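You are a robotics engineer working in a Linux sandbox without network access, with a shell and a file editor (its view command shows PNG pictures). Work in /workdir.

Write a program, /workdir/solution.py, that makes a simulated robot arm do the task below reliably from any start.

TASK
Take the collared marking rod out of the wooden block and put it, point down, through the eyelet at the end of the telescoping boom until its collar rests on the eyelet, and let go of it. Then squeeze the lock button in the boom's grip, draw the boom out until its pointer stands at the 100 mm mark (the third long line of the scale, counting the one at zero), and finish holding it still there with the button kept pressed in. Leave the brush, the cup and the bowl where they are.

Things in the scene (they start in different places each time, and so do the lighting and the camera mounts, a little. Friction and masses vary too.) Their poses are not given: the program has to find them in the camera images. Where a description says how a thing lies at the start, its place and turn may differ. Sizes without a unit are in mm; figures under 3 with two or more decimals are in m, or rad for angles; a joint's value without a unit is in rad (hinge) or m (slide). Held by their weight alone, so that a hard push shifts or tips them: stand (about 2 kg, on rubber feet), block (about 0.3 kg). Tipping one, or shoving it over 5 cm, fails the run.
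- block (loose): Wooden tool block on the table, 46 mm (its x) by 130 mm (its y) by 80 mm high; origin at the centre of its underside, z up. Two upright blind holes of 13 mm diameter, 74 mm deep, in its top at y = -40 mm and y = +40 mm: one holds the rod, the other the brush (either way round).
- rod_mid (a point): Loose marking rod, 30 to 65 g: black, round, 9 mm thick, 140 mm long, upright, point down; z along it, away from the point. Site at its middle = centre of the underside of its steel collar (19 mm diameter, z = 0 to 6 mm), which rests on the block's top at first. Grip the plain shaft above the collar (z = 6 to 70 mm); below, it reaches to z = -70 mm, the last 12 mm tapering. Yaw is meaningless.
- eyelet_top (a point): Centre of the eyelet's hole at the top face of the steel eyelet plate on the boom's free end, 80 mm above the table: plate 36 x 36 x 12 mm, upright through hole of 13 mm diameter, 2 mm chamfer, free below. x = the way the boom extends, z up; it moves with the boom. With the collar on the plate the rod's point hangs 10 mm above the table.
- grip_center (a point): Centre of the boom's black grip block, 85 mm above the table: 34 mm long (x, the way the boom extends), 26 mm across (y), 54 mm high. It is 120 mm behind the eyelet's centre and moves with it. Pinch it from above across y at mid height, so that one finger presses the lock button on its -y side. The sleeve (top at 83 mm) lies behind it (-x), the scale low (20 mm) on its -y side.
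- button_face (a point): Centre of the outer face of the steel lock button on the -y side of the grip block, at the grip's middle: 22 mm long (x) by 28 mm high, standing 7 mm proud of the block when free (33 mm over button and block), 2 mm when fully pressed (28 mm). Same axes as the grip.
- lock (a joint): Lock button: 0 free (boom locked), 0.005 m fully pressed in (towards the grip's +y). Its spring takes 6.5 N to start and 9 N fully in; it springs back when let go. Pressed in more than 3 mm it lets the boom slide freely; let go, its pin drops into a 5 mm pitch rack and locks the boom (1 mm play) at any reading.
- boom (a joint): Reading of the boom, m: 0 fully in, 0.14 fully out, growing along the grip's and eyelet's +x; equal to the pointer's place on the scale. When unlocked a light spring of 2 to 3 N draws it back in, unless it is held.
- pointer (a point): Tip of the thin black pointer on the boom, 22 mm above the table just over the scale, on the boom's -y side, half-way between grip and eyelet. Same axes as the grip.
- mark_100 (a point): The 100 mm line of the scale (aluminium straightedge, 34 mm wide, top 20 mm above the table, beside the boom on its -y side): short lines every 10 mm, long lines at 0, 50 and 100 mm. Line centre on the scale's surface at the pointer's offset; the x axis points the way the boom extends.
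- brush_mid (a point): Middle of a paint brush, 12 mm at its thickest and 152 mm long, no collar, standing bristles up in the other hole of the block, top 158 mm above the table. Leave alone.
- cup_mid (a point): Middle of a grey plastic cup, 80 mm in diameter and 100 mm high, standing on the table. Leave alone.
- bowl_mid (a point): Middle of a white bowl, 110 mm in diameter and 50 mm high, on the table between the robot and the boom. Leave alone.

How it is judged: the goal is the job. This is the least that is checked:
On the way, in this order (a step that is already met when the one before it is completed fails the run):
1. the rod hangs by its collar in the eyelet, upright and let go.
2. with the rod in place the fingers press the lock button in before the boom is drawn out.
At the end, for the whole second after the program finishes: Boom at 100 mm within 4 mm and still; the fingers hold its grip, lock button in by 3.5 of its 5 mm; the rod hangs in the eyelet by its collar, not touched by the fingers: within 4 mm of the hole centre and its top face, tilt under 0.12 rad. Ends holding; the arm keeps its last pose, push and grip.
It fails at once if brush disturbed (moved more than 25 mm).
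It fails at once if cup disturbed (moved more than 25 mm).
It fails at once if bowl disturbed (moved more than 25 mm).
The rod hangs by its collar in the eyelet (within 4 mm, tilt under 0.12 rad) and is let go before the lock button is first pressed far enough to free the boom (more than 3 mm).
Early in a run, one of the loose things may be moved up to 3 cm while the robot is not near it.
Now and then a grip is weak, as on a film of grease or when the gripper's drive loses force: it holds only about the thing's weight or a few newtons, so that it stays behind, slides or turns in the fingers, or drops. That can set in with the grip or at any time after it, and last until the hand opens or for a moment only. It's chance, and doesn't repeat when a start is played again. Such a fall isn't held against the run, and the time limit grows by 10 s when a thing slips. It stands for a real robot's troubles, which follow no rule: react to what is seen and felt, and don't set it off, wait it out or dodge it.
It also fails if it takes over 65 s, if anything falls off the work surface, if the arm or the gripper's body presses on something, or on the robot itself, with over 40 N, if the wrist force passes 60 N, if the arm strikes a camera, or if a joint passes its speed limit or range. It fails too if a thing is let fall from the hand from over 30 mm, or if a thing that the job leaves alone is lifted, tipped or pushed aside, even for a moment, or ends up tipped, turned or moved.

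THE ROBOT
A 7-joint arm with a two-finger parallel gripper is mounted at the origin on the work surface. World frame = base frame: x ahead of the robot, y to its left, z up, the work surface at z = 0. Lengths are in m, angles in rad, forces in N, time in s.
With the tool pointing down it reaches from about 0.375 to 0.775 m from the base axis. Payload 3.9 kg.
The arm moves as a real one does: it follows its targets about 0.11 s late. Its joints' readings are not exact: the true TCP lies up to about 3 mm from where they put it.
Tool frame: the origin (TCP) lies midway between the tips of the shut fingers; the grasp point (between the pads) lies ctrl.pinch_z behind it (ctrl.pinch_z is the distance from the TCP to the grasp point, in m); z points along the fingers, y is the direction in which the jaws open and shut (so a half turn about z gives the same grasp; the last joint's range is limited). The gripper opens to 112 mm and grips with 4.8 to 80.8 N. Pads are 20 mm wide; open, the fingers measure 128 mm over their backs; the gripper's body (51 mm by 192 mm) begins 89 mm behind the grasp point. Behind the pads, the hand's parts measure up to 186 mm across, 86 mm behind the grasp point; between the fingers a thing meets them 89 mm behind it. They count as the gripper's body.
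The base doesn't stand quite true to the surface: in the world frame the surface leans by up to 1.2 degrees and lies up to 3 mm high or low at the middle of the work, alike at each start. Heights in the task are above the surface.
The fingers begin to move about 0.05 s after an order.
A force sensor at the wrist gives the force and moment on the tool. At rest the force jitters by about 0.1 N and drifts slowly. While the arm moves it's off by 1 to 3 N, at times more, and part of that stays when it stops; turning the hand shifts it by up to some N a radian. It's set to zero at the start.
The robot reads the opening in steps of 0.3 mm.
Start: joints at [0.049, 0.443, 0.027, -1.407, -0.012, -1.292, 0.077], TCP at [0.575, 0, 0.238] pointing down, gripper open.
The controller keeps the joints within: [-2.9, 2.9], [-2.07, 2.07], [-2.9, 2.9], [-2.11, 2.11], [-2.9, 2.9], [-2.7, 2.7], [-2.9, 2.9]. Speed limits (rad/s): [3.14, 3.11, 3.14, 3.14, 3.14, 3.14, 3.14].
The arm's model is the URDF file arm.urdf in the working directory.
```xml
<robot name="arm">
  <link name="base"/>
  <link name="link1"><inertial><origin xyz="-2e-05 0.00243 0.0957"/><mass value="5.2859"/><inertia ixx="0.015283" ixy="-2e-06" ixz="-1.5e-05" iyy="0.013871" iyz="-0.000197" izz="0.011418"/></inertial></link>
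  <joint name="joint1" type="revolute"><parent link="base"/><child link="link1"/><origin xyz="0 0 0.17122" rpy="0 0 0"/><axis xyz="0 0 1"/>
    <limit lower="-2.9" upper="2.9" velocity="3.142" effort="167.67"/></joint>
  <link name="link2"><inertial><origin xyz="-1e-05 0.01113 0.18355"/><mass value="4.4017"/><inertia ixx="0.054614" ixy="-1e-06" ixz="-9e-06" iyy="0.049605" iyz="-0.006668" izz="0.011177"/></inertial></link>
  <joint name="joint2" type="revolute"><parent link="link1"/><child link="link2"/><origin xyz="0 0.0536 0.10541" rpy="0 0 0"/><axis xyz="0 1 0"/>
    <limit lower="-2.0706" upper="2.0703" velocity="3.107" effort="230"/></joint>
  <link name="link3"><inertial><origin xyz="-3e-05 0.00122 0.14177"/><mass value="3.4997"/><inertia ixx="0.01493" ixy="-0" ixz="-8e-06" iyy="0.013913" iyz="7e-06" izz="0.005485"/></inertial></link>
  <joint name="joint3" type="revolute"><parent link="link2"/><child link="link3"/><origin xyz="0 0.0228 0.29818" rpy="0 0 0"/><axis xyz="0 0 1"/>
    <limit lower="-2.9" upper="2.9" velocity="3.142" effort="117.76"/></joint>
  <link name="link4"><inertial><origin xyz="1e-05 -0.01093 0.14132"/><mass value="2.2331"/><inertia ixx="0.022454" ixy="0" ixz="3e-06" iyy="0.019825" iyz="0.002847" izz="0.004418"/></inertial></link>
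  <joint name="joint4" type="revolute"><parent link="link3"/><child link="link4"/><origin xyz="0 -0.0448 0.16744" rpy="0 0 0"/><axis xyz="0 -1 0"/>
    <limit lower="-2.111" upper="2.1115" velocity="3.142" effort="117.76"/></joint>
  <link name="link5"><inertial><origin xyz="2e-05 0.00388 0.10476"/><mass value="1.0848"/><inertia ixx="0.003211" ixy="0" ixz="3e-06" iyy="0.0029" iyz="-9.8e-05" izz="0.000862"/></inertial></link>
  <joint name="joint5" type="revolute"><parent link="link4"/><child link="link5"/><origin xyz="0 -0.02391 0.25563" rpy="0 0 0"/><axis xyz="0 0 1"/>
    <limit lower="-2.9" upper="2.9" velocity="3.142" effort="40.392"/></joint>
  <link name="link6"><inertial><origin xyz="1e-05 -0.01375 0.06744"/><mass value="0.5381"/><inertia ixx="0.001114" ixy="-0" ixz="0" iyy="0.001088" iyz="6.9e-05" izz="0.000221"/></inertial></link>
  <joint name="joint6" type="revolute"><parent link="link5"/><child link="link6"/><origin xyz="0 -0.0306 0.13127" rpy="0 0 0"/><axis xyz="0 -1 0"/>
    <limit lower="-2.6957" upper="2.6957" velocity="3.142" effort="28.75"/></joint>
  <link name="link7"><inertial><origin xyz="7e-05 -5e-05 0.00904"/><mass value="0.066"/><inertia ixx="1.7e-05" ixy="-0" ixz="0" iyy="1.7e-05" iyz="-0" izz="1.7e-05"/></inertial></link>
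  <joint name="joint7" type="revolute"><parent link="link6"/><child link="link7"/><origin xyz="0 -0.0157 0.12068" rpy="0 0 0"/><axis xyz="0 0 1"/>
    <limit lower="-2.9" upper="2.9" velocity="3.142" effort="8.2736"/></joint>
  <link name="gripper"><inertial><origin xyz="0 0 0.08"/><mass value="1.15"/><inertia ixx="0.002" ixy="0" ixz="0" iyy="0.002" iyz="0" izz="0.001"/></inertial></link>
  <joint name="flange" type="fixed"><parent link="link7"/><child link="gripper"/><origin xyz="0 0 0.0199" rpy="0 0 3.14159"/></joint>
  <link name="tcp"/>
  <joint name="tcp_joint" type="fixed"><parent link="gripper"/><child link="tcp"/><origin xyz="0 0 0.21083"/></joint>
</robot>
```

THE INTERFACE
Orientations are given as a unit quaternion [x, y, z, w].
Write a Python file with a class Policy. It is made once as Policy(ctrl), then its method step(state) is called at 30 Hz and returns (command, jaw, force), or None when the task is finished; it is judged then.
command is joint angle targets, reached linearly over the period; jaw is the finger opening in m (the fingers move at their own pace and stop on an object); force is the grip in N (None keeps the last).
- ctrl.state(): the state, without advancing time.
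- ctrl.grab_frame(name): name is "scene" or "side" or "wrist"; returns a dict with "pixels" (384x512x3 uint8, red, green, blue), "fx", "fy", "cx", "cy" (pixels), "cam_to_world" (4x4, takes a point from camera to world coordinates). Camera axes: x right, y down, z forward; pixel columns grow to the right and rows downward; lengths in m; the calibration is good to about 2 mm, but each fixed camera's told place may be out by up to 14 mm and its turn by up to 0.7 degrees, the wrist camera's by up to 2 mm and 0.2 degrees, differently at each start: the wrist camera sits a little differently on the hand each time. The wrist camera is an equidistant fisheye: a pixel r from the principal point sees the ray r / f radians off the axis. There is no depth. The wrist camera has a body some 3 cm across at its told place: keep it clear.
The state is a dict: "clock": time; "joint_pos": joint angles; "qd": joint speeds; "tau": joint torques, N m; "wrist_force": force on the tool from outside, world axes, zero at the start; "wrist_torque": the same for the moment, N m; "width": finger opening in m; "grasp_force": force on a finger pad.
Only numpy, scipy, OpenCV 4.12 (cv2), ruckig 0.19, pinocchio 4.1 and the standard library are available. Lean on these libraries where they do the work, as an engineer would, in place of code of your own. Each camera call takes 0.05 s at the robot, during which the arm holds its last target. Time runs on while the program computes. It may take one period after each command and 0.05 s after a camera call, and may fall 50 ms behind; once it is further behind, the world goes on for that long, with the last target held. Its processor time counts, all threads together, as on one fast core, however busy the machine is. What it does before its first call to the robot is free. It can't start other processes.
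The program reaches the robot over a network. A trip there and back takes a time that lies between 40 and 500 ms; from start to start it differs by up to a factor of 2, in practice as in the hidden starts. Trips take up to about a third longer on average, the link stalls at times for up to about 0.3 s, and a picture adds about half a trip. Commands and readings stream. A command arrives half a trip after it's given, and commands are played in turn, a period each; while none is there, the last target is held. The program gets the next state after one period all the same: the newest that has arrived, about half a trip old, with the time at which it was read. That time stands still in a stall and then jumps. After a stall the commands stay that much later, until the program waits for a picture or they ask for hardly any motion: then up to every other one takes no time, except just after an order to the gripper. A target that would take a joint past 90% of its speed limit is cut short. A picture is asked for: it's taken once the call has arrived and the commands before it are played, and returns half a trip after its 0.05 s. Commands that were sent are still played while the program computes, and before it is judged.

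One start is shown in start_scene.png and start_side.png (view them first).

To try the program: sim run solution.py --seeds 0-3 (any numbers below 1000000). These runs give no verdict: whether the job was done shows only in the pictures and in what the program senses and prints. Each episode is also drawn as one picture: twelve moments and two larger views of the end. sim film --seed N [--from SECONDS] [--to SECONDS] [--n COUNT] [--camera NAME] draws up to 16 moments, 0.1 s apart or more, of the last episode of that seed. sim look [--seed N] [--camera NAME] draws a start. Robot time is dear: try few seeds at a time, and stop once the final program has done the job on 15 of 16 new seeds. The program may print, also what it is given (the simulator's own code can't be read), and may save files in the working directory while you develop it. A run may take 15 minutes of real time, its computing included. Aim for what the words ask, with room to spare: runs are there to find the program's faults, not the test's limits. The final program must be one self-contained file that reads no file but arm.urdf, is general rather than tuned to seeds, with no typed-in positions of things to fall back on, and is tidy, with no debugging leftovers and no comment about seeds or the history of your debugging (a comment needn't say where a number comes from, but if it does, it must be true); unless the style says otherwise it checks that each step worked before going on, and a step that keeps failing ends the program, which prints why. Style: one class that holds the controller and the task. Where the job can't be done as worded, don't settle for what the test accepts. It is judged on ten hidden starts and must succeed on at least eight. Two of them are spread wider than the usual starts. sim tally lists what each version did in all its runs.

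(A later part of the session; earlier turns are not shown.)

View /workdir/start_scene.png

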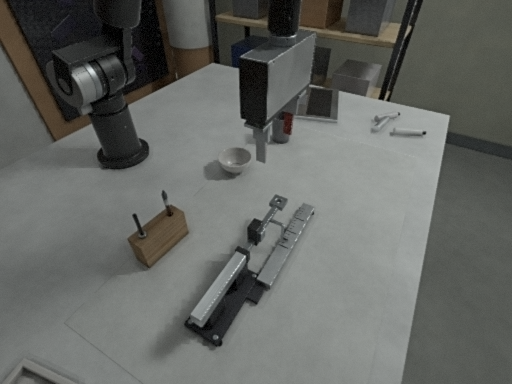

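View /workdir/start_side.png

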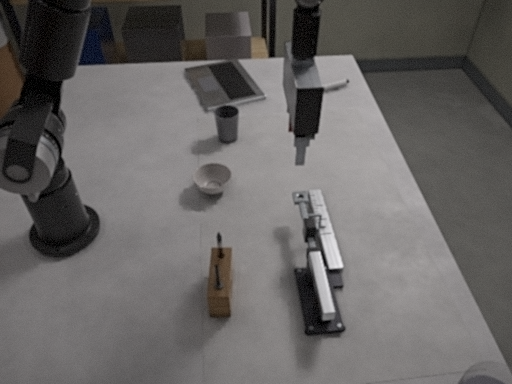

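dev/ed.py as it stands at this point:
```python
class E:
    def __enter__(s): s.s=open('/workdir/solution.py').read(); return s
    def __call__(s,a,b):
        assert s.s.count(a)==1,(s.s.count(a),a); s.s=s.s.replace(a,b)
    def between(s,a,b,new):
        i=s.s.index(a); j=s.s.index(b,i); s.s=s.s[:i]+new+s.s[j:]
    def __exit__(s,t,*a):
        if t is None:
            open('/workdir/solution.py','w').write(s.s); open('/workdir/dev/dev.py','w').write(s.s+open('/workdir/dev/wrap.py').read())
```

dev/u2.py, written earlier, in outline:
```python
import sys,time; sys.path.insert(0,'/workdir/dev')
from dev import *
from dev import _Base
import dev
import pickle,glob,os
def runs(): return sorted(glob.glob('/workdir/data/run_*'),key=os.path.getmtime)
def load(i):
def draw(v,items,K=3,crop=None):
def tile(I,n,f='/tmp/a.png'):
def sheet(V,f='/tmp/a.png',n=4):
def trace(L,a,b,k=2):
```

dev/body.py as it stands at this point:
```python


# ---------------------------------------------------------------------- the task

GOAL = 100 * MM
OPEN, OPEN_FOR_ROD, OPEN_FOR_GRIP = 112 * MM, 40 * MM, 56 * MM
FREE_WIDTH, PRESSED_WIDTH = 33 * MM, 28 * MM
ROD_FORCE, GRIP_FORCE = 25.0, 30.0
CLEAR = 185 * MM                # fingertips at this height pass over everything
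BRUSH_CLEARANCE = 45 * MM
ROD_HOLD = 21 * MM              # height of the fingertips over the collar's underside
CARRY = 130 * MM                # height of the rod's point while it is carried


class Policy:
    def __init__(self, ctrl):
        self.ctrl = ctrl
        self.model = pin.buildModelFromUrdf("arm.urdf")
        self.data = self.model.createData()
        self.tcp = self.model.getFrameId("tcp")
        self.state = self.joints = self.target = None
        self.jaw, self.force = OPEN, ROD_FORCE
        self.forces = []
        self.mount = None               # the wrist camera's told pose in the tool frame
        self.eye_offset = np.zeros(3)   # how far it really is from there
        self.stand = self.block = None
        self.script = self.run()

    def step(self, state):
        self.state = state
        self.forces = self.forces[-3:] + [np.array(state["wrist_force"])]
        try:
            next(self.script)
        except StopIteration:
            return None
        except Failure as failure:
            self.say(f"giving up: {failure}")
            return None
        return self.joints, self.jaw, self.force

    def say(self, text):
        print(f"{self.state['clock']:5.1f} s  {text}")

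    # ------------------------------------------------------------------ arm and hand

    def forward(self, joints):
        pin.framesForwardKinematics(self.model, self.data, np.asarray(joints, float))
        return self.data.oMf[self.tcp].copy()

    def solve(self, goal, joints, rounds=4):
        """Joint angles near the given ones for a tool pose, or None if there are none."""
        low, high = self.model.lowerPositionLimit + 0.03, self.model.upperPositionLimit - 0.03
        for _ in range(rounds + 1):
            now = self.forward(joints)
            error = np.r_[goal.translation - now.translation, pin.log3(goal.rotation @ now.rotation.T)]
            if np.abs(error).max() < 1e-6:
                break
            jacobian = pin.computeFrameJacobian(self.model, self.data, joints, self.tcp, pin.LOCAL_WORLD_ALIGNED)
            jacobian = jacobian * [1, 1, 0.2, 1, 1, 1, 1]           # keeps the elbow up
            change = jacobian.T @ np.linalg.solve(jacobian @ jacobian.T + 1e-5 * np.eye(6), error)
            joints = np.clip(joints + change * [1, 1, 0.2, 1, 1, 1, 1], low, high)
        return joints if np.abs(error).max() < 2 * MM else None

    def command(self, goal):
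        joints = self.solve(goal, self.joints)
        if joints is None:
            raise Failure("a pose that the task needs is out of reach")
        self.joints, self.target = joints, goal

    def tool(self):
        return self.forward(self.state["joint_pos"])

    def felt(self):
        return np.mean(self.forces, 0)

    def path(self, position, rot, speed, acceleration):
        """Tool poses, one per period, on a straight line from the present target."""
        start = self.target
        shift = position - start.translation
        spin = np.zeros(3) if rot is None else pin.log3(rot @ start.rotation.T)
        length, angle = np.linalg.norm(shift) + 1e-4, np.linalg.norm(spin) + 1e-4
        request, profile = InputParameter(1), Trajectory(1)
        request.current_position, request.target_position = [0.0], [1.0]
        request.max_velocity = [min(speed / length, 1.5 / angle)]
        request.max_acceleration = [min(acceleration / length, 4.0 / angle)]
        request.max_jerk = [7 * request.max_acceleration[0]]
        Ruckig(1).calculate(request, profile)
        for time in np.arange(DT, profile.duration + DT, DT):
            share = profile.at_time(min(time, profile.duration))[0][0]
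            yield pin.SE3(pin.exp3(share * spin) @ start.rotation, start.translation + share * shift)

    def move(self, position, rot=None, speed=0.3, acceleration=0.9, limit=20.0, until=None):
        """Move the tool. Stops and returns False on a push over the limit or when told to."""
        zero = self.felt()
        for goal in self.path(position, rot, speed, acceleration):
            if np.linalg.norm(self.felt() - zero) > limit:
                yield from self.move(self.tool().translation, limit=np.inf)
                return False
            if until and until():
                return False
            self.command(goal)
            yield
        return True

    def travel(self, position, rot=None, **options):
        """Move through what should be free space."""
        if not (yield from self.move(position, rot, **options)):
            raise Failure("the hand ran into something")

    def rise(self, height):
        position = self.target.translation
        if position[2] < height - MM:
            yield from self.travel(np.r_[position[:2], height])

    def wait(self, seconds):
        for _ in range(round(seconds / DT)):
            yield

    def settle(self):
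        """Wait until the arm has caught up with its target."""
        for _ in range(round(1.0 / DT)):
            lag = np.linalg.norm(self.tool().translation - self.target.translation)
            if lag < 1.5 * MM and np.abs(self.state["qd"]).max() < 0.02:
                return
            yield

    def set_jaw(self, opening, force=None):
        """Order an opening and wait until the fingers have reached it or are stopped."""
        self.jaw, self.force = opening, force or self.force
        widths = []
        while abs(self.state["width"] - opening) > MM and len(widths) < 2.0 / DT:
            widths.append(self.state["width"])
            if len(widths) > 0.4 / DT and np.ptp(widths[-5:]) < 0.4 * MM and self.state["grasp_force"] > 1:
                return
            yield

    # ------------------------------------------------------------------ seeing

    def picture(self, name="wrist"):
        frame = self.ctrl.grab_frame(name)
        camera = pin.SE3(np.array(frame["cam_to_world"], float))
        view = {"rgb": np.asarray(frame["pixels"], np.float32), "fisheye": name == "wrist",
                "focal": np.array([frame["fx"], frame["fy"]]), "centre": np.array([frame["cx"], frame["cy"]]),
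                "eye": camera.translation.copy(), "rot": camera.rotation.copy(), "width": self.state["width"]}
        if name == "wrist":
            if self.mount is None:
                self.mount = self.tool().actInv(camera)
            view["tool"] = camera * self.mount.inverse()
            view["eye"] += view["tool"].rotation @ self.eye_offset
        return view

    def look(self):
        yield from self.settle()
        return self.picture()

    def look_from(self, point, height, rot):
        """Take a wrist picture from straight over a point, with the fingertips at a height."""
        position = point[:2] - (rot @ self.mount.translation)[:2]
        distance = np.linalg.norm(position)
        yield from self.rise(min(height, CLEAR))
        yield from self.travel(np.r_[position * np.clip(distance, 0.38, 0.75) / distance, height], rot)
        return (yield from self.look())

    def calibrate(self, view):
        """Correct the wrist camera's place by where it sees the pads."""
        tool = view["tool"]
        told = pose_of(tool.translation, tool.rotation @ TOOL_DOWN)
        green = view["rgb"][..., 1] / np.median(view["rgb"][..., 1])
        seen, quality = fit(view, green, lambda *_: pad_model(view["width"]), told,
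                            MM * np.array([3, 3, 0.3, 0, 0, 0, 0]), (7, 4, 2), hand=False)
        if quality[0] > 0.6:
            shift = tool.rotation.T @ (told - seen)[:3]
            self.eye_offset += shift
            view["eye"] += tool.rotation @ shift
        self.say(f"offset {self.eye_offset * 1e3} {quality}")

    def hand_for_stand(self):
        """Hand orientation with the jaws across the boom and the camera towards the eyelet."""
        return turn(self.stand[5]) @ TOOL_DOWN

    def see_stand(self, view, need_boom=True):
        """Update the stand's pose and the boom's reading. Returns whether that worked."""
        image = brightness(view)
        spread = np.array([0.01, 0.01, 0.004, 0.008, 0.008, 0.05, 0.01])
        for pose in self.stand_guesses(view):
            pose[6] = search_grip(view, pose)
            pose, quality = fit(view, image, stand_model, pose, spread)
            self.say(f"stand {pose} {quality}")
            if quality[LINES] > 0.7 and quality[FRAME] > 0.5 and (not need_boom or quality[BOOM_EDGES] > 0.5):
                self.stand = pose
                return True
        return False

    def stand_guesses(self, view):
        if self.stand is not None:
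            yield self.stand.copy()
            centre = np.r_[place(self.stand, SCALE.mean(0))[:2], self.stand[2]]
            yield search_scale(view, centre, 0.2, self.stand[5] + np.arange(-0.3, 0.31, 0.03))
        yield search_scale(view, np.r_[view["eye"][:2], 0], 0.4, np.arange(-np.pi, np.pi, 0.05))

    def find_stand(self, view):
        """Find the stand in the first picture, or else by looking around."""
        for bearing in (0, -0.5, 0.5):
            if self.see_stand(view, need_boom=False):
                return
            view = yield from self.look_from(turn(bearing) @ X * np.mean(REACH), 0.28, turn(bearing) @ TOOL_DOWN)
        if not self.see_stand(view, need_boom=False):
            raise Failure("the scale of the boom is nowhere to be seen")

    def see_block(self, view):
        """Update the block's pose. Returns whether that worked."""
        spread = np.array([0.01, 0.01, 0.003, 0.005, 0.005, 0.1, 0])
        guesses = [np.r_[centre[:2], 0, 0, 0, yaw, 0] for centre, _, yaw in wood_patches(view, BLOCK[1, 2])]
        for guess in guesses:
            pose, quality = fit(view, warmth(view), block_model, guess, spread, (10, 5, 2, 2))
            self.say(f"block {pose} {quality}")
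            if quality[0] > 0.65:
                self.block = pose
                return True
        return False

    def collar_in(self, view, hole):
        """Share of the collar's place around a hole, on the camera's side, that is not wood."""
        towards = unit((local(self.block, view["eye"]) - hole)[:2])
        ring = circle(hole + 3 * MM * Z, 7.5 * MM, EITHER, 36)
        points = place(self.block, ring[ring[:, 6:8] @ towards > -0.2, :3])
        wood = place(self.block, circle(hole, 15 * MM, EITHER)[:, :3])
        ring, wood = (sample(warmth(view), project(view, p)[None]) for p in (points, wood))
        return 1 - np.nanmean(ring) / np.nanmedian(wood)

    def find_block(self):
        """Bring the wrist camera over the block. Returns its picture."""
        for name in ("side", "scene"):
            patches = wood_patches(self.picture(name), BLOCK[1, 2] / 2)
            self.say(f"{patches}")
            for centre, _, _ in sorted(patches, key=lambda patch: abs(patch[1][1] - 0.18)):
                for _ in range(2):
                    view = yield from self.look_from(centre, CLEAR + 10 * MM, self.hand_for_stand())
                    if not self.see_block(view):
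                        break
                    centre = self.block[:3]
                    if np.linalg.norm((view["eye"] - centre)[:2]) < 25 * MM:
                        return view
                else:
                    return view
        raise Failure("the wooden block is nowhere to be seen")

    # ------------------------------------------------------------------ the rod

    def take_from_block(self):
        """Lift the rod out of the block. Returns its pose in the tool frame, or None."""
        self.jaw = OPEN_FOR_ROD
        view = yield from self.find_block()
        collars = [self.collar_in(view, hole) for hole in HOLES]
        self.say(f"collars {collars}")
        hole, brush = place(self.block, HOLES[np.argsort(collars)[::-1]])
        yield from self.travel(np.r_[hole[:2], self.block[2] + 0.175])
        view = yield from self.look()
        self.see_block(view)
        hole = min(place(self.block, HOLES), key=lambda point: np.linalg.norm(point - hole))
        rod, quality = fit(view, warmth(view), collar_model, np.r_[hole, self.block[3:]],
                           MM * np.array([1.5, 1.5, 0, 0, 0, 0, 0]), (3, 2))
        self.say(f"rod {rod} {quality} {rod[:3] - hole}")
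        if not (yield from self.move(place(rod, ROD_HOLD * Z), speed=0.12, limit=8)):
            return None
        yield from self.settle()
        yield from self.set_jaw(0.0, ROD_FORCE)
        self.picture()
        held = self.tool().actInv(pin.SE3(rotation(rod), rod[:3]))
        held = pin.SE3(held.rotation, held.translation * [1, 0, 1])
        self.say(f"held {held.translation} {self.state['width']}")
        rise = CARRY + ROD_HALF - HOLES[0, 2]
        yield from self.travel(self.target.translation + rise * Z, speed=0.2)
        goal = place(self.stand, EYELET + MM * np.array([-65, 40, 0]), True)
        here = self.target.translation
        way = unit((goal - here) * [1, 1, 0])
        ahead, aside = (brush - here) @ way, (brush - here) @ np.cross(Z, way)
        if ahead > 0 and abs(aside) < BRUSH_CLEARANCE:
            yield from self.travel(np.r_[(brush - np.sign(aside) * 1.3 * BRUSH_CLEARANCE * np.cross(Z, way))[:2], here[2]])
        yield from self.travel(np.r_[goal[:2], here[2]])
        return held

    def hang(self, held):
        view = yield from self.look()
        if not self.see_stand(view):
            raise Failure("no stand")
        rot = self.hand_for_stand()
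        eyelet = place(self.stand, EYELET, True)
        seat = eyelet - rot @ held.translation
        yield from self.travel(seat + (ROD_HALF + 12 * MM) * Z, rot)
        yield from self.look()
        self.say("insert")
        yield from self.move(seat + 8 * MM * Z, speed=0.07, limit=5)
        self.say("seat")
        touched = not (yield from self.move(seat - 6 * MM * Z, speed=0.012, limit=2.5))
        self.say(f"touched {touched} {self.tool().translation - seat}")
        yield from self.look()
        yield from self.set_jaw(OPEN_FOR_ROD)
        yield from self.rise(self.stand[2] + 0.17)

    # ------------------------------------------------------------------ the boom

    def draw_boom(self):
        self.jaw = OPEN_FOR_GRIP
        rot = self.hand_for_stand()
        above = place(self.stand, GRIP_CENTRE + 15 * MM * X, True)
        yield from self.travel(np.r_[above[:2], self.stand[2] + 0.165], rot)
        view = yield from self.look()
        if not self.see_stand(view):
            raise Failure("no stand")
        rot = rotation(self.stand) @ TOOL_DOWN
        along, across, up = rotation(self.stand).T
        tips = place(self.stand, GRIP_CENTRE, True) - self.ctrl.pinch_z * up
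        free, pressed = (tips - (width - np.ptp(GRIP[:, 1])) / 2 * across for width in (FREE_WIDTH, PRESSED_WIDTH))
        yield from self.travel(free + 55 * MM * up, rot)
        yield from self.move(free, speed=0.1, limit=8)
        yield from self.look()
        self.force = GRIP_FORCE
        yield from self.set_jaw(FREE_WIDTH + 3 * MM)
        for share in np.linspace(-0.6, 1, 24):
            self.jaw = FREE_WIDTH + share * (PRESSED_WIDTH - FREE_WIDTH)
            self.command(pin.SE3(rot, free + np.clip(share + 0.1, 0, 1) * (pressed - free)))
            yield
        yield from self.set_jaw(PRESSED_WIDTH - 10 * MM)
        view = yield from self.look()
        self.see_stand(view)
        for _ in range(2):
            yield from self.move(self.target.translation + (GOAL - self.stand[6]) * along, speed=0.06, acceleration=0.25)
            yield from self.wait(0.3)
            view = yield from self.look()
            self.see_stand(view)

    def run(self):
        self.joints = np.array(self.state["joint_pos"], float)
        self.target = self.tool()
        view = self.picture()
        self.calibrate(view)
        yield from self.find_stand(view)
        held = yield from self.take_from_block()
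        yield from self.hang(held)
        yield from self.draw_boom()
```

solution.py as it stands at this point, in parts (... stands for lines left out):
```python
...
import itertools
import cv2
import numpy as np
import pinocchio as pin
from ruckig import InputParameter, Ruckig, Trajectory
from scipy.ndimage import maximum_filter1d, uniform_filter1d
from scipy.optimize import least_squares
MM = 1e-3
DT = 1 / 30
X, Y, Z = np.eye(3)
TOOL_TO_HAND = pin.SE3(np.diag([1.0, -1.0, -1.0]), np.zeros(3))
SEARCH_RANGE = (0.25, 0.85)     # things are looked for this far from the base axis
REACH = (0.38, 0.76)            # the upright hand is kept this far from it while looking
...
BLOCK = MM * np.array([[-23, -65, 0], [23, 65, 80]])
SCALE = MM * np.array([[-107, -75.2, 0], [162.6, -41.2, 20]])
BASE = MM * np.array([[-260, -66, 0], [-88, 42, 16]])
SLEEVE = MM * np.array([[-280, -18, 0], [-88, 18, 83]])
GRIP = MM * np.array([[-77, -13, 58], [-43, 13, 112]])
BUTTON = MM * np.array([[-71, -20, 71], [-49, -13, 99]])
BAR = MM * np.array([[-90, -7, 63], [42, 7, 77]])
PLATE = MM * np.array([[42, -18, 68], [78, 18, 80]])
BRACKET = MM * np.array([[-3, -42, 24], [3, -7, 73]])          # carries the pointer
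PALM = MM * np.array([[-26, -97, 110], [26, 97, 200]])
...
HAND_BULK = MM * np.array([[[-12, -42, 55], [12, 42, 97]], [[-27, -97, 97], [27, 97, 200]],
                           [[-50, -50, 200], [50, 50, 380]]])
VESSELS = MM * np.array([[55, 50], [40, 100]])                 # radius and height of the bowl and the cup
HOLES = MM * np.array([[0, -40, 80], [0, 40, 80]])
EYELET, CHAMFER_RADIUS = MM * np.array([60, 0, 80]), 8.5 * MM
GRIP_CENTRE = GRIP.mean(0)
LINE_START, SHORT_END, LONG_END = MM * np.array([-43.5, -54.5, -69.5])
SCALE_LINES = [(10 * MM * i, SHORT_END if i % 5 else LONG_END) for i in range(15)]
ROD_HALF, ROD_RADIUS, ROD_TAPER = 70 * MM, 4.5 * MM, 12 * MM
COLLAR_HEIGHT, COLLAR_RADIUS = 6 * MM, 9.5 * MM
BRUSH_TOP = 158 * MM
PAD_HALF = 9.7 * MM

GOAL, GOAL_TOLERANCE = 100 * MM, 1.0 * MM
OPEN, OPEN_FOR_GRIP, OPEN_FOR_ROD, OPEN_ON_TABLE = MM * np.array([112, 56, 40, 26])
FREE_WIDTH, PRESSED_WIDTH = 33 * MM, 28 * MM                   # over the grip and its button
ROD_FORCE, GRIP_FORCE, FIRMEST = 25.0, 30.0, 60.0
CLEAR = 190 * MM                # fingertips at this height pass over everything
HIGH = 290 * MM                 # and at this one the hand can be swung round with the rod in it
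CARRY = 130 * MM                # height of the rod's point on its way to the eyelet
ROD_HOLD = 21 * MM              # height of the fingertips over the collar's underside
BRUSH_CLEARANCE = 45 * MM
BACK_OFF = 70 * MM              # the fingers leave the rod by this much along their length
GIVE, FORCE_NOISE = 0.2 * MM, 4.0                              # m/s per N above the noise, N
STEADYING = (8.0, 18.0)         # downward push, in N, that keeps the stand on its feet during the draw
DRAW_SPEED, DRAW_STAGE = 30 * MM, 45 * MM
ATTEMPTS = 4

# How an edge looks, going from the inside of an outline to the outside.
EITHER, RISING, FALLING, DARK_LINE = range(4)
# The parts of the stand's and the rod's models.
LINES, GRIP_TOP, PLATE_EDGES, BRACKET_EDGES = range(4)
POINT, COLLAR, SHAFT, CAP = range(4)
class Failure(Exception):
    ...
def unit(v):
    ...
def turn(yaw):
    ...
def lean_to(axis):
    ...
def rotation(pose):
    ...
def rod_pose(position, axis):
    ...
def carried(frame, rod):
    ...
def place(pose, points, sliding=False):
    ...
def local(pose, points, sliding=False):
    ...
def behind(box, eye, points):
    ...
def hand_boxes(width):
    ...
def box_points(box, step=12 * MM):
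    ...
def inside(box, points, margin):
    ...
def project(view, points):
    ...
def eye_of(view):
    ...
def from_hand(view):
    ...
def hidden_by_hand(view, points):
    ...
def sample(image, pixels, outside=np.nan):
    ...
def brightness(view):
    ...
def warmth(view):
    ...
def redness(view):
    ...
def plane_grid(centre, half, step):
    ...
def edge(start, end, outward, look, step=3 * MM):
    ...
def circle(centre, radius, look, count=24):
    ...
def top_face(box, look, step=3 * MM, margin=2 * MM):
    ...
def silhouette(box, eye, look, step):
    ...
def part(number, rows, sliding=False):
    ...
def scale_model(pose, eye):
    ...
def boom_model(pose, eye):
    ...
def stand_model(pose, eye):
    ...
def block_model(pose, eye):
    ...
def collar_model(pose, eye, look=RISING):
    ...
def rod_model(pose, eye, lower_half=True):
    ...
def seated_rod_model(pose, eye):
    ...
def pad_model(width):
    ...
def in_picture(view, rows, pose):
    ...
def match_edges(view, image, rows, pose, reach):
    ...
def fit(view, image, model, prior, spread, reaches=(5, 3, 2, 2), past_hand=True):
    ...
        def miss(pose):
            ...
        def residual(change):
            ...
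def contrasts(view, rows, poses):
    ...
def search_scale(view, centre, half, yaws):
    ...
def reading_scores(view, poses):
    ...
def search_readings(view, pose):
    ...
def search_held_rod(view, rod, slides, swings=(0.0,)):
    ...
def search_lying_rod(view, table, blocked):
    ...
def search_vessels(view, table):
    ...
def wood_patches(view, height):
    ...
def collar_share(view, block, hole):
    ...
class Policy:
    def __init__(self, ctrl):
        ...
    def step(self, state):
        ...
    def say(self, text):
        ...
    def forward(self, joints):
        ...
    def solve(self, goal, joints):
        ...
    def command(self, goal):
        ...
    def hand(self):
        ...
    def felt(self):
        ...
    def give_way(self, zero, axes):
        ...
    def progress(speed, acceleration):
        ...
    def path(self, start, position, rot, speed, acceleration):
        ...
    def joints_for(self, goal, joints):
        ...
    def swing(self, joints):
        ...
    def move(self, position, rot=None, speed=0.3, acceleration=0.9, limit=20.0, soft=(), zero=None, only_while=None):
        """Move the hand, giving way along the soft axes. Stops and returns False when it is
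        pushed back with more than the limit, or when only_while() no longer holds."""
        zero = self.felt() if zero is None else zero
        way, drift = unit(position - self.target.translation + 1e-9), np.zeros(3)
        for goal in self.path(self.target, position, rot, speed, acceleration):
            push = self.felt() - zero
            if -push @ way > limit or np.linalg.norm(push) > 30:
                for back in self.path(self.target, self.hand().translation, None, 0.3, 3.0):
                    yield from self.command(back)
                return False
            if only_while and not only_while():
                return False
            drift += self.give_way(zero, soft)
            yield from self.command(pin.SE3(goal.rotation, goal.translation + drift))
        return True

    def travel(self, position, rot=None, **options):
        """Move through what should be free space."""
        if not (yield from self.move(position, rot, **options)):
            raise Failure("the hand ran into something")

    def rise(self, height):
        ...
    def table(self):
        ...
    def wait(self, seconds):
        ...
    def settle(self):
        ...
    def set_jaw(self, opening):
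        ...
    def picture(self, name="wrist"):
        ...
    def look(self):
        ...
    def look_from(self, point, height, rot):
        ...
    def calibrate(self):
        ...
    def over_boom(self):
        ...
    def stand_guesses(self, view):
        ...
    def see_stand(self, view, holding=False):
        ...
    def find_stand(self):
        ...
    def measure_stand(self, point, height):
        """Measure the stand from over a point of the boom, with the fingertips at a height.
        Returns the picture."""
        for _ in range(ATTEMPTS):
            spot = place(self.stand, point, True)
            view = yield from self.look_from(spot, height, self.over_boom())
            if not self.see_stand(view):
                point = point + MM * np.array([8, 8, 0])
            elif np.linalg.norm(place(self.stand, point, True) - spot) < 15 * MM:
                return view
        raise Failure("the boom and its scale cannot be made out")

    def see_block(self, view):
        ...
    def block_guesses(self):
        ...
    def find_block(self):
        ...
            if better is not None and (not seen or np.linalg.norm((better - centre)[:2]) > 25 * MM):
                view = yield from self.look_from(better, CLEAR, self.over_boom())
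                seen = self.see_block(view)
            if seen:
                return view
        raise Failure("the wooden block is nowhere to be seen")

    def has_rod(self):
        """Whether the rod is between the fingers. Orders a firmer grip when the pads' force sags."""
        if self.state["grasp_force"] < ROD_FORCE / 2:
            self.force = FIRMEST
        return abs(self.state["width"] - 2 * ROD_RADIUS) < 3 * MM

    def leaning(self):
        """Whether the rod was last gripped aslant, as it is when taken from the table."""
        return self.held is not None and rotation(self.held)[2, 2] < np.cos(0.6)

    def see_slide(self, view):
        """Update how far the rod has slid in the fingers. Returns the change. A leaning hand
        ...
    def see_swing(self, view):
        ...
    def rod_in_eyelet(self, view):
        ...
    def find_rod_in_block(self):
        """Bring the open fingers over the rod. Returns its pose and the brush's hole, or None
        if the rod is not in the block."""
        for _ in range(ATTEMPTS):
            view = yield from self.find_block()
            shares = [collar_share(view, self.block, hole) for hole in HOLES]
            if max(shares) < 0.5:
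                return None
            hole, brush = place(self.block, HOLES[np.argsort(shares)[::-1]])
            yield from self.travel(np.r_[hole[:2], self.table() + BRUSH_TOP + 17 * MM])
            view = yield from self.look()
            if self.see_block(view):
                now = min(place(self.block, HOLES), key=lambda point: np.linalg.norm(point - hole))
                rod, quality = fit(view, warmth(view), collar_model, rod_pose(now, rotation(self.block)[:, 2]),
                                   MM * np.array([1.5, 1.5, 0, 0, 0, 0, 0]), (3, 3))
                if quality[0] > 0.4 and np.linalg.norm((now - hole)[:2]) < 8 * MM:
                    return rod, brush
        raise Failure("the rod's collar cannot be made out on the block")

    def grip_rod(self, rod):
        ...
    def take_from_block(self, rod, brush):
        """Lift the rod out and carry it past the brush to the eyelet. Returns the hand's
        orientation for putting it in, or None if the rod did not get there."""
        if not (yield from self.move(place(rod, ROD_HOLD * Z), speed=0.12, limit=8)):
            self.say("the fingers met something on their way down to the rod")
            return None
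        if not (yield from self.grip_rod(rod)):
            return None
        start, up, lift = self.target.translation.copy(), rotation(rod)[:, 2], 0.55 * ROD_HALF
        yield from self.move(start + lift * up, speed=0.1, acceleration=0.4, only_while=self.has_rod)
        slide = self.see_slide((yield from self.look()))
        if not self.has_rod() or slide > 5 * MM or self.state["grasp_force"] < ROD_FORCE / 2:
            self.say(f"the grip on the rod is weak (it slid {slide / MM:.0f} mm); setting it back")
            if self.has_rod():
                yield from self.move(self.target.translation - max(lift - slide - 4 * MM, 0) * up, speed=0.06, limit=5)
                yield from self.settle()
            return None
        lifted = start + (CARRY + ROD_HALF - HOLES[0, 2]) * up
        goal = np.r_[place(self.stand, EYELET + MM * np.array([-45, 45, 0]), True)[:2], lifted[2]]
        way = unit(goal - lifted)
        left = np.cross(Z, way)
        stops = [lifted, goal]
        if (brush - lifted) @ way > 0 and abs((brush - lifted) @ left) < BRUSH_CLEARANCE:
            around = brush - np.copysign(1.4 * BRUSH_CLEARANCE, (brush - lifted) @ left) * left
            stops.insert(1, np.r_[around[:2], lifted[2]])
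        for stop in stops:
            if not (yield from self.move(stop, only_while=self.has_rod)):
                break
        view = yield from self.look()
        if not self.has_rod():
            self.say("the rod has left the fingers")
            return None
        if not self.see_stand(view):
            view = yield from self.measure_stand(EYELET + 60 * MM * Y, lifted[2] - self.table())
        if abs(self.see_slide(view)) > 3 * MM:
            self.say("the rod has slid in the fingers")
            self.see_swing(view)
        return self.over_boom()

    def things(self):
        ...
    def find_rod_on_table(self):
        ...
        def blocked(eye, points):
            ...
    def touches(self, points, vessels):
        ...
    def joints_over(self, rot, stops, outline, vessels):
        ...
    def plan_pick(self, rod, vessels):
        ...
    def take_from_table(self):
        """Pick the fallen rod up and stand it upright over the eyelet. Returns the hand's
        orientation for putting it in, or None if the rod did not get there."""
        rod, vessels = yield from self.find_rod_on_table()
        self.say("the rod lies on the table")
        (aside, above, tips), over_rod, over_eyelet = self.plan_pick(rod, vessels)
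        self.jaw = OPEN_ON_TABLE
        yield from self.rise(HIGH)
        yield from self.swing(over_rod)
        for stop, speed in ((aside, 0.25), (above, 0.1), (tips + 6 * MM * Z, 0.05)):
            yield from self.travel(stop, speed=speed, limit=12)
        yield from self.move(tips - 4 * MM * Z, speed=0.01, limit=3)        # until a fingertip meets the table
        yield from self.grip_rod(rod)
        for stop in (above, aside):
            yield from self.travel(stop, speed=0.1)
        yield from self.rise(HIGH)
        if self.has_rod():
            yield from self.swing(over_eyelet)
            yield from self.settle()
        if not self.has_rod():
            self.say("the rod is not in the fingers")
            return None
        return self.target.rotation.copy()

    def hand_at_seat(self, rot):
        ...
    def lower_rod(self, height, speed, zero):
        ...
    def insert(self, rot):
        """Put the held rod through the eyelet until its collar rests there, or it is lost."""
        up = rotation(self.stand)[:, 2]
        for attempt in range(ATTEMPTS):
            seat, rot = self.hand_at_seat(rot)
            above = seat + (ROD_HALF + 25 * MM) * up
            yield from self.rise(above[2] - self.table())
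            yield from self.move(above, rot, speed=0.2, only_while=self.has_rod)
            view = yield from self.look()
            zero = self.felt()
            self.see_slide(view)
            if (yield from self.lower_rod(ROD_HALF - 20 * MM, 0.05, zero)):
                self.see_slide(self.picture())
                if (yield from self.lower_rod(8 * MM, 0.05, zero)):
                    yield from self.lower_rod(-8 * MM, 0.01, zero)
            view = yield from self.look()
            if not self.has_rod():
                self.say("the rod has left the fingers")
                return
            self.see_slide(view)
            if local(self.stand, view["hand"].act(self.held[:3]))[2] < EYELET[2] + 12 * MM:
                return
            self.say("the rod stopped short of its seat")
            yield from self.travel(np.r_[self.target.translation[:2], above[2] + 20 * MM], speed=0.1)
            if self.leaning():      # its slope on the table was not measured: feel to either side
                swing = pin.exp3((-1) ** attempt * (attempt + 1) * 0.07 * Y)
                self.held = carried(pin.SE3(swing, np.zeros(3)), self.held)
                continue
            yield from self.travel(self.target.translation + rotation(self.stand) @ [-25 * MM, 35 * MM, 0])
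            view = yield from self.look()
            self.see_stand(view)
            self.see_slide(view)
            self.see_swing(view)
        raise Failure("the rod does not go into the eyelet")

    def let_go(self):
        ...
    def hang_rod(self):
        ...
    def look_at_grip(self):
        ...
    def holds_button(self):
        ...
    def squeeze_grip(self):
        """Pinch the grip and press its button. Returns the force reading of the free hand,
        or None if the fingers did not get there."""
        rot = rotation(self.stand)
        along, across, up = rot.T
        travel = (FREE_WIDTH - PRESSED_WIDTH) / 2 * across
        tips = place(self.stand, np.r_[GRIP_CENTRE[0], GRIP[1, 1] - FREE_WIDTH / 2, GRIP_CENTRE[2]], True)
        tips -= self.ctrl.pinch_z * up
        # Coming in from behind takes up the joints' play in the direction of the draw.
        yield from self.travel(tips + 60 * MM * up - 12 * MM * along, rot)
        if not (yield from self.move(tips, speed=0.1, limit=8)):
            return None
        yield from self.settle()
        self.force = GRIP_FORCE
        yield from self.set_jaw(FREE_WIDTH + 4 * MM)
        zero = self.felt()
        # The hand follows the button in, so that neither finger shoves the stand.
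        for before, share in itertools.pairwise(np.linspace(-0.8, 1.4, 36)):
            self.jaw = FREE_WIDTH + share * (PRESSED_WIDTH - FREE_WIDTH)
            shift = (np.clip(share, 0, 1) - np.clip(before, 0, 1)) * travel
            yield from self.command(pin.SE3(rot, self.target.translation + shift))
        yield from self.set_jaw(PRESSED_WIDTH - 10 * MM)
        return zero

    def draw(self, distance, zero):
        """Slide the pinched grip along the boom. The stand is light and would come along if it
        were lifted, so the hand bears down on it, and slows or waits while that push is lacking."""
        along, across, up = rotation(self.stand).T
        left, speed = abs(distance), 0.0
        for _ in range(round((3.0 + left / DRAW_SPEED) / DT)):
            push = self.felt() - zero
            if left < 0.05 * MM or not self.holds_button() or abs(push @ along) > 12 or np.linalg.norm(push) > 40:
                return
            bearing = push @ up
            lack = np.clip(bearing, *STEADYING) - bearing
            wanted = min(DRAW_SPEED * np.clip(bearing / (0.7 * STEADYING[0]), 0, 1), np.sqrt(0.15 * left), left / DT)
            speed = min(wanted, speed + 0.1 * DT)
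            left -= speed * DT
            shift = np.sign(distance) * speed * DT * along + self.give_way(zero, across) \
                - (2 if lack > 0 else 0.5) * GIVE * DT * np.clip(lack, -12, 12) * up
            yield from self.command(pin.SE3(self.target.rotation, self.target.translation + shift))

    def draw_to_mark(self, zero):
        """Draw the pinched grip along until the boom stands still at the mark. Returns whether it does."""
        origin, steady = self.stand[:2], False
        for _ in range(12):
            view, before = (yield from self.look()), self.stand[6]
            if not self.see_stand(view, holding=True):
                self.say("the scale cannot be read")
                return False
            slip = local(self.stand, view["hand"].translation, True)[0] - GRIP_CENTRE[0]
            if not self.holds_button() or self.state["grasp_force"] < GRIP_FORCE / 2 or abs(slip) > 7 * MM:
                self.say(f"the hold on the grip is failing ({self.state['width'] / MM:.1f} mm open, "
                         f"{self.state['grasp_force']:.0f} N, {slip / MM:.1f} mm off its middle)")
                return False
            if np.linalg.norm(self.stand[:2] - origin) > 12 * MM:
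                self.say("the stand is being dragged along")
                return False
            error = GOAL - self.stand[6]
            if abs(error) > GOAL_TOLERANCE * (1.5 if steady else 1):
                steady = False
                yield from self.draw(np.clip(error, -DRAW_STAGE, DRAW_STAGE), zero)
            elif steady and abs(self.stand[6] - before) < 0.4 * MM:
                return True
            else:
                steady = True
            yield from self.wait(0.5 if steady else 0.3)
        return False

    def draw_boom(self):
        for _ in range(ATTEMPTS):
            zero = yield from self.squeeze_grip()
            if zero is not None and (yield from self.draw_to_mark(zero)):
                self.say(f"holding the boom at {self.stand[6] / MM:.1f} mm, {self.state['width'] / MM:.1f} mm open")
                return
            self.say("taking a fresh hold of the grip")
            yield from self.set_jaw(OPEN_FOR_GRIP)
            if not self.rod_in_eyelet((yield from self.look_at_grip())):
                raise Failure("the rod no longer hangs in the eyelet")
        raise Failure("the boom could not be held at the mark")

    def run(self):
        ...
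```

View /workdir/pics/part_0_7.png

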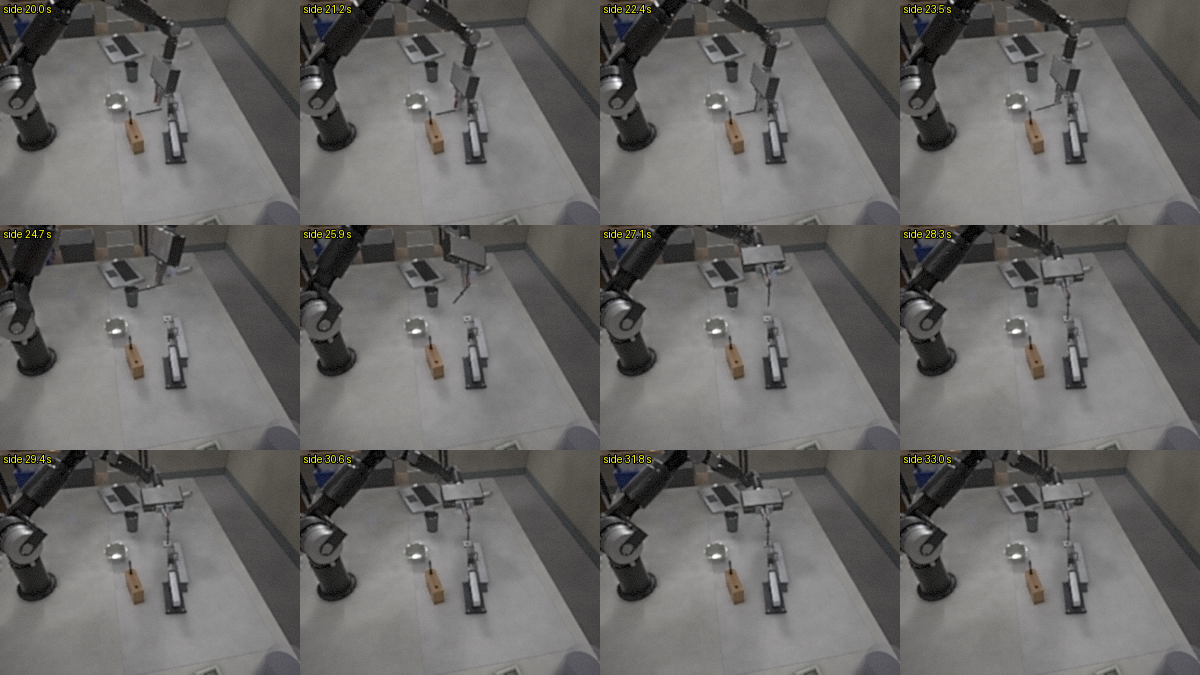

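```bash
cd /workdir/dev; python - <<'EOF'
from ed import E
with E() as e:
    e("ROD_FORCE, GRIP_FORCE, FIRMEST = 25.0, 30.0, 60.0","ROD_FORCE, GRIP_FORCE = 25.0, 30.0")
    e.between("    def has_rod","    def leaning",'''    def has_rod(self):
        return abs(self.state["width"] - 2 * ROD_RADIUS) < 3 * MM

    def grips_firmly(self):
        return self.state["grasp_force"] > self.force / 2

''')
    e('slide > 5 * MM or self.state["grasp_force"] < ROD_FORCE / 2','slide > 5 * MM or not self.grips_firmly()')
    e("(yield from self.move(position, rot, **options))","(yield from self.move(position, rot, zero=np.zeros(3), **options))")
    e("np.linalg.norm(push) > 30:","np.linalg.norm(push) > HARD_PUSH:")
    e("np.linalg.norm(push) > 40:\n                return\n","np.linalg.norm(push) > HARD_PUSH:\n                break\n")
    e("STEADYING = (8.0","HARD_PUSH = 35.0                # any move stops at this force\nSTEADYING = (8.0")
    e('''        yield from self.grip_rod(rod)
        for stop in (above, aside):
            yield from self.travel(stop, speed=0.1)
        yield from self.rise(HIGH)
''','''        if not (yield from self.grip_rod(rod)):
            return None
        for stop in (above, aside):
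            if not (yield from self.move(stop, speed=0.06, only_while=self.grips_firmly)):
                self.say("the grip on the rod is weak; laying it down")
                yield from self.move(np.r_[self.target.translation[:2], tips[2] + 6 * MM], speed=0.04, limit=5)
                return None
        yield from self.rise(HIGH)
''')
    e('''            self.say("the rod is not in the fingers")''','''            self.say("the rod has left the fingers")''')
    e("ROD_HALF - 20 * MM, 0.05, zero","ROD_HALF - 20 * MM, 0.04, zero")
    e('''        for _ in range(ATTEMPTS):
            self.jaw = OPEN_FOR_ROD
            in_block = yield from self.find_rod_in_block()
''','''        in_block = True
        for _ in range(ATTEMPTS):
            self.jaw = OPEN_FOR_ROD
            in_block = in_block and (yield from self.find_rod_in_block())
''')
    e('''and slows or waits while that push is lacking."""''','''and slows or waits while that push is lacking.
        Returns False if the fingers slide down the grip instead."""''')
    e('''        left, speed = abs(distance), 0.0
''','''        left, speed, start = abs(distance), 0.0, self.hand().translation.copy()
''')
    e('''            push = self.felt() - zero
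            if left <''','''            if (start - self.hand().translation) @ up > 4 * MM:
                return False
            push = self.felt() - zero
            if left <''')
    e('''self.target.translation + shift))

    def draw_to_mark''','''self.target.translation + shift))
        return True

    def draw_to_mark''')
    e.between("        origin, steady = self.stand[:2]","    def draw_boom",'''        origin, steady = self.stand[:2], False
        for _ in range(10):
            yield from self.wait(0.5)
            view, before = self.picture(), self.stand[6]
            seen = self.see_stand(view, holding=True)
            yield                                               # for fresh readings of the fingers
            if not seen:
                self.say("the scale cannot be read")
                return False
            slip = local(self.stand, view["hand"].act(self.ctrl.pinch_z * Z), True) - GRIP_CENTRE
            if not self.holds_button() or not self.grips_firmly() or np.abs(slip).max() > 7 * MM:
                self.say(f"the hold on the grip is failing ({self.state['width'] / MM:.1f} mm open, "
                         f"{self.state['grasp_force']:.0f} N, {np.abs(slip).max() / MM:.1f} mm off its middle)")
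                return False
            if np.linalg.norm(self.stand[:2] - origin) > 12 * MM:
                self.say("the stand is being dragged along")
                return False
            error = GOAL - self.stand[6]
            if steady and abs(error) < 1.5 * GOAL_TOLERANCE and abs(self.stand[6] - before) < GOAL_TOLERANCE:
                return True
            steady = abs(error) < GOAL_TOLERANCE
            if not steady and not (yield from self.draw(np.clip(error, -DRAW_STAGE, DRAW_STAGE), zero)):
                self.say("the fingers slide on the grip")
                return False
        return False

''')
    e("DRAW_SPEED, DRAW_STAGE = 30 * MM, 45 * MM","DRAW_SPEED, DRAW_STAGE = 30 * MM, 50 * MM                      # m/s, and m between looks")
EOF
cd ..; mkdir -p data/looks; seq 100 139 | xargs -P1 -I{} sh -c 'for c in wrist side; do f=$(sim look --seed {} --camera $c | cut -d" " -f2); mv $f data/looks/{}_$c.png; done'
cat > dev/t7.py <<'EOF'
from u2 import *
dev.VERBOSE=False
V,L=load('data/run_217479652.pkl'); I=[]
for s in range(100,140):
    w=dict(V[1]); w['rgb']=cv2.imread(f'data/looks/{s}_wrist.png')[...,::-1].astype('f4')
    d=dict(V[2]); d['rgb']=cv2.imread(f'data/looks/{s}_side.png')[...,::-1].astype('f4')
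    p=dev._Base(None); ok=p.see_stand(w); q=fit(w,brightness(w),stand_model,p.stand,[0]*7,(2,))[1] if ok else None
    print(s,ok,p.stand[[0,1,5,6]].round(3) if ok else None,q.round(2) if ok else None,[(a[:2].round(3),round(b,3)) for a,b,c in wood_patches(d,.04)])
    I.append(cv2.resize(d['rgb'][...,::-1].astype('u1'),None,fx=.5,fy=.5,interpolation=cv2.INTER_AREA))
tile(I,8)
p=dev._Base(None); home=np.array([0.049, 0.443, 0.027, -1.407, -0.012, -1.292, 0.077])
for z in (.07,.1,.19,.23,.29):
    ok=[r for r in np.arange(.25,.9,.01) if p.joints_for(pin.SE3(turn(1.57),np.array([r,0,z])),home) is not None]; print(z,ok[0],ok[-1])
EOF
python dev/t7.py
```

View /tmp/a.png

```text
100 True [0.642 0.058 1.696 0.04 ] [0.95 0.95 0.99 0.73] [(array([ 0.41 , -0.104]), 0.199)]
101 True [ 0.617 -0.017  1.695  0.05 ] [0.99 1.   0.96 1.  ] [(array([ 0.371, -0.116]), 0.152)]
102 True [0.582 0.006 1.528 0.035] [0.99 1.   0.84 0.97] [(array([ 0.436, -0.148]), 0.181)]
103 True [ 0.531 -0.043  1.848  0.025] [0.89 0.98 0.9  1.  ] [(array([ 0.381, -0.226]), 0.184)]
104 True [0.609 0.015 1.428 0.03 ] [0.99 0.88 0.81 0.98] [(array([ 0.388, -0.149]), 0.158)]
105 True [ 0.597 -0.143  1.454  0.008] [0.93 0.68 0.8  0.73] [(array([ 0.445, -0.224]), 0.182)]
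106 True [ 0.556 -0.089  1.626  0.001] [0.96 0.72 0.91 0.59] [(array([ 0.349, -0.223]), 0.186)]
107 True [ 0.642 -0.096  1.462  0.025] [0.93 0.98 0.97 0.78] [(array([ 0.466, -0.222]), 0.186)]
108 True [ 0.588 -0.084  1.558  0.045] [0.93 0.92 0.93 0.86] [(array([ 0.37, -0.29]), 0.178)]
109 True [ 0.606 -0.009  1.546  0.004] [0.95 0.88 0.96 0.93] [(array([ 0.432, -0.209]), 0.188)]
110 True [ 0.614 -0.06   1.92   0.003] [0.93 0.65 0.78 0.72] [(array([ 0.407, -0.265]), 0.18)]
111 True [0.569 0.056 1.735 0.055] [1.   0.82 0.84 0.89] [(array([ 0.414, -0.102]), 0.187)]
112 True [ 0.58  -0.09   1.897  0.03 ] [0.96 0.98 0.88 0.74] [(array([ 0.419, -0.193]), 0.187)]
113 True [ 0.654 -0.007  1.704  0.003] [1.   0.72 0.94 0.96] [(array([ 0.472, -0.085]), 0.197)]
114 True [0.636 0.017 1.601 0.029] [0.95 1.   0.9  0.86] [(array([ 0.456, -0.072]), 0.21)]
115 True [ 0.627 -0.091  1.826 -0.002] [0.95 0.6  0.84 0.86] [(array([ 0.41 , -0.292]), 0.168)]
116 True [ 0.65   0.024  1.894 -0.   ] [0.98 1.   0.9  0.97] [(array([ 0.486, -0.147]), 0.195)]
117 True [ 0.609 -0.031  1.565  0.025] [0.99 0.9  0.78 0.98] [(array([ 0.411, -0.186]), 0.143)]
118 True [0.601 0.11  1.478 0.013] [0.96 0.92 0.58 0.81] [(array([ 0.398, -0.122]), 0.196)]
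119 True [ 0.535 -0.058  1.439  0.044] [1.   0.95 0.8  0.74] [(array([ 0.354, -0.304]), 0.153)]
120 True [ 0.591 -0.137  1.732  0.034] [0.86 0.78 0.84 1.  ] [(array([ 0.399, -0.232]), 0.178)]
121 True [ 0.612 -0.14   1.691  0.04 ] [0.94 0.88 0.89 0.84] [(array([ 0.412, -0.241]), 0.182)]
122 True [ 0.584 -0.069  1.476  0.05 ] [0.97 0.88 0.86 0.97] [(array([0.234, 0.8  ]), 0.088), (array([ 0.396, -0.193]), 0.182)]
123 True [ 0.632 -0.108  1.464 -0.   ] [0.94 0.6  0.82 0.82] [(array([ 0.422, -0.169]), 0.193)]
124 True [ 0.622 -0.117  1.759  0.045] [0.9  0.88 0.99 0.82] [(array([ 0.403, -0.22 ]), 0.187)]
125 True [ 0.52  -0.146  1.473  0.04 ] [0.78 0.85 0.88 0.83] [(array([ 0.352, -0.289]), 0.182)]
126 True [0.646 0.061 1.917 0.03 ] [0.95 0.98 0.87 0.99] [(array([ 0.478, -0.157]), 0.186)]
127 True [0.626 0.009 1.666 0.054] [0.92 1.   0.93 0.84] [(array([0.215, 0.78 ]), 0.107), (array([ 0.412, -0.184]), 0.187)]
128 True [0.642 0.044 1.585 0.004] [0.98 1.   0.96 0.95] [(array([ 0.437, -0.07 ]), 0.202)]
129 True [ 0.542 -0.131  1.672  0.015] [0.93 0.78 0.58 0.87] [(array([ 0.315, -0.254]), 0.174)]
130 True [ 0.561 -0.121  1.594  0.01 ] [0.91 0.8  0.62 0.87] [(array([ 0.392, -0.271]), 0.145)]
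131 True [ 0.625 -0.113  1.446  0.019] [0.94 0.6  0.7  0.97] [(array([ 0.408, -0.233]), 0.187)]
132 True [ 0.567 -0.009  1.86   0.024] [0.99 1.   0.92 0.98] [(array([ 0.43 , -0.154]), 0.188)]
133 True [ 0.6   -0.073  1.685  0.044] [0.99 0.9  0.79 0.82] [(array([ 0.399, -0.244]), 0.186)]
134 True [ 0.647  0.064  1.598 -0.001] [0.98 0.75 0.9  0.92] [(array([ 0.464, -0.05 ]), 0.205)]
135 True [ 0.665 -0.009  1.762  0.009] [0.95 0.95 0.93 0.99] [(array([ 0.508, -0.09 ]), 0.201)]
136 True [ 0.64  -0.027  1.57   0.015] [1.   0.9  0.84 0.86] [(array([ 0.493, -0.119]), 0.195)]
137 True [ 0.634 -0.038  1.582  0.019] [0.95 0.95 0.97 0.96] [(array([ 0.482, -0.078]), 0.196)]
138 True [0.612 0.102 1.893 0.055] [0.98 0.88 0.76 0.88] [(array([ 0.445, -0.056]), 0.188)]
139 True [ 0.637 -0.121  1.398  0.054] [0.97 0.85 0.97 0.91] [(array([ 0.49 , -0.307]), 0.176)]
0.07 0.42000000000000015 0.8400000000000005
0.1 0.41000000000000014 0.8300000000000005
0.19 0.3600000000000001 0.8100000000000005
0.23 0.32000000000000006 0.7900000000000005
0.29 0.25 0.7700000000000005
```

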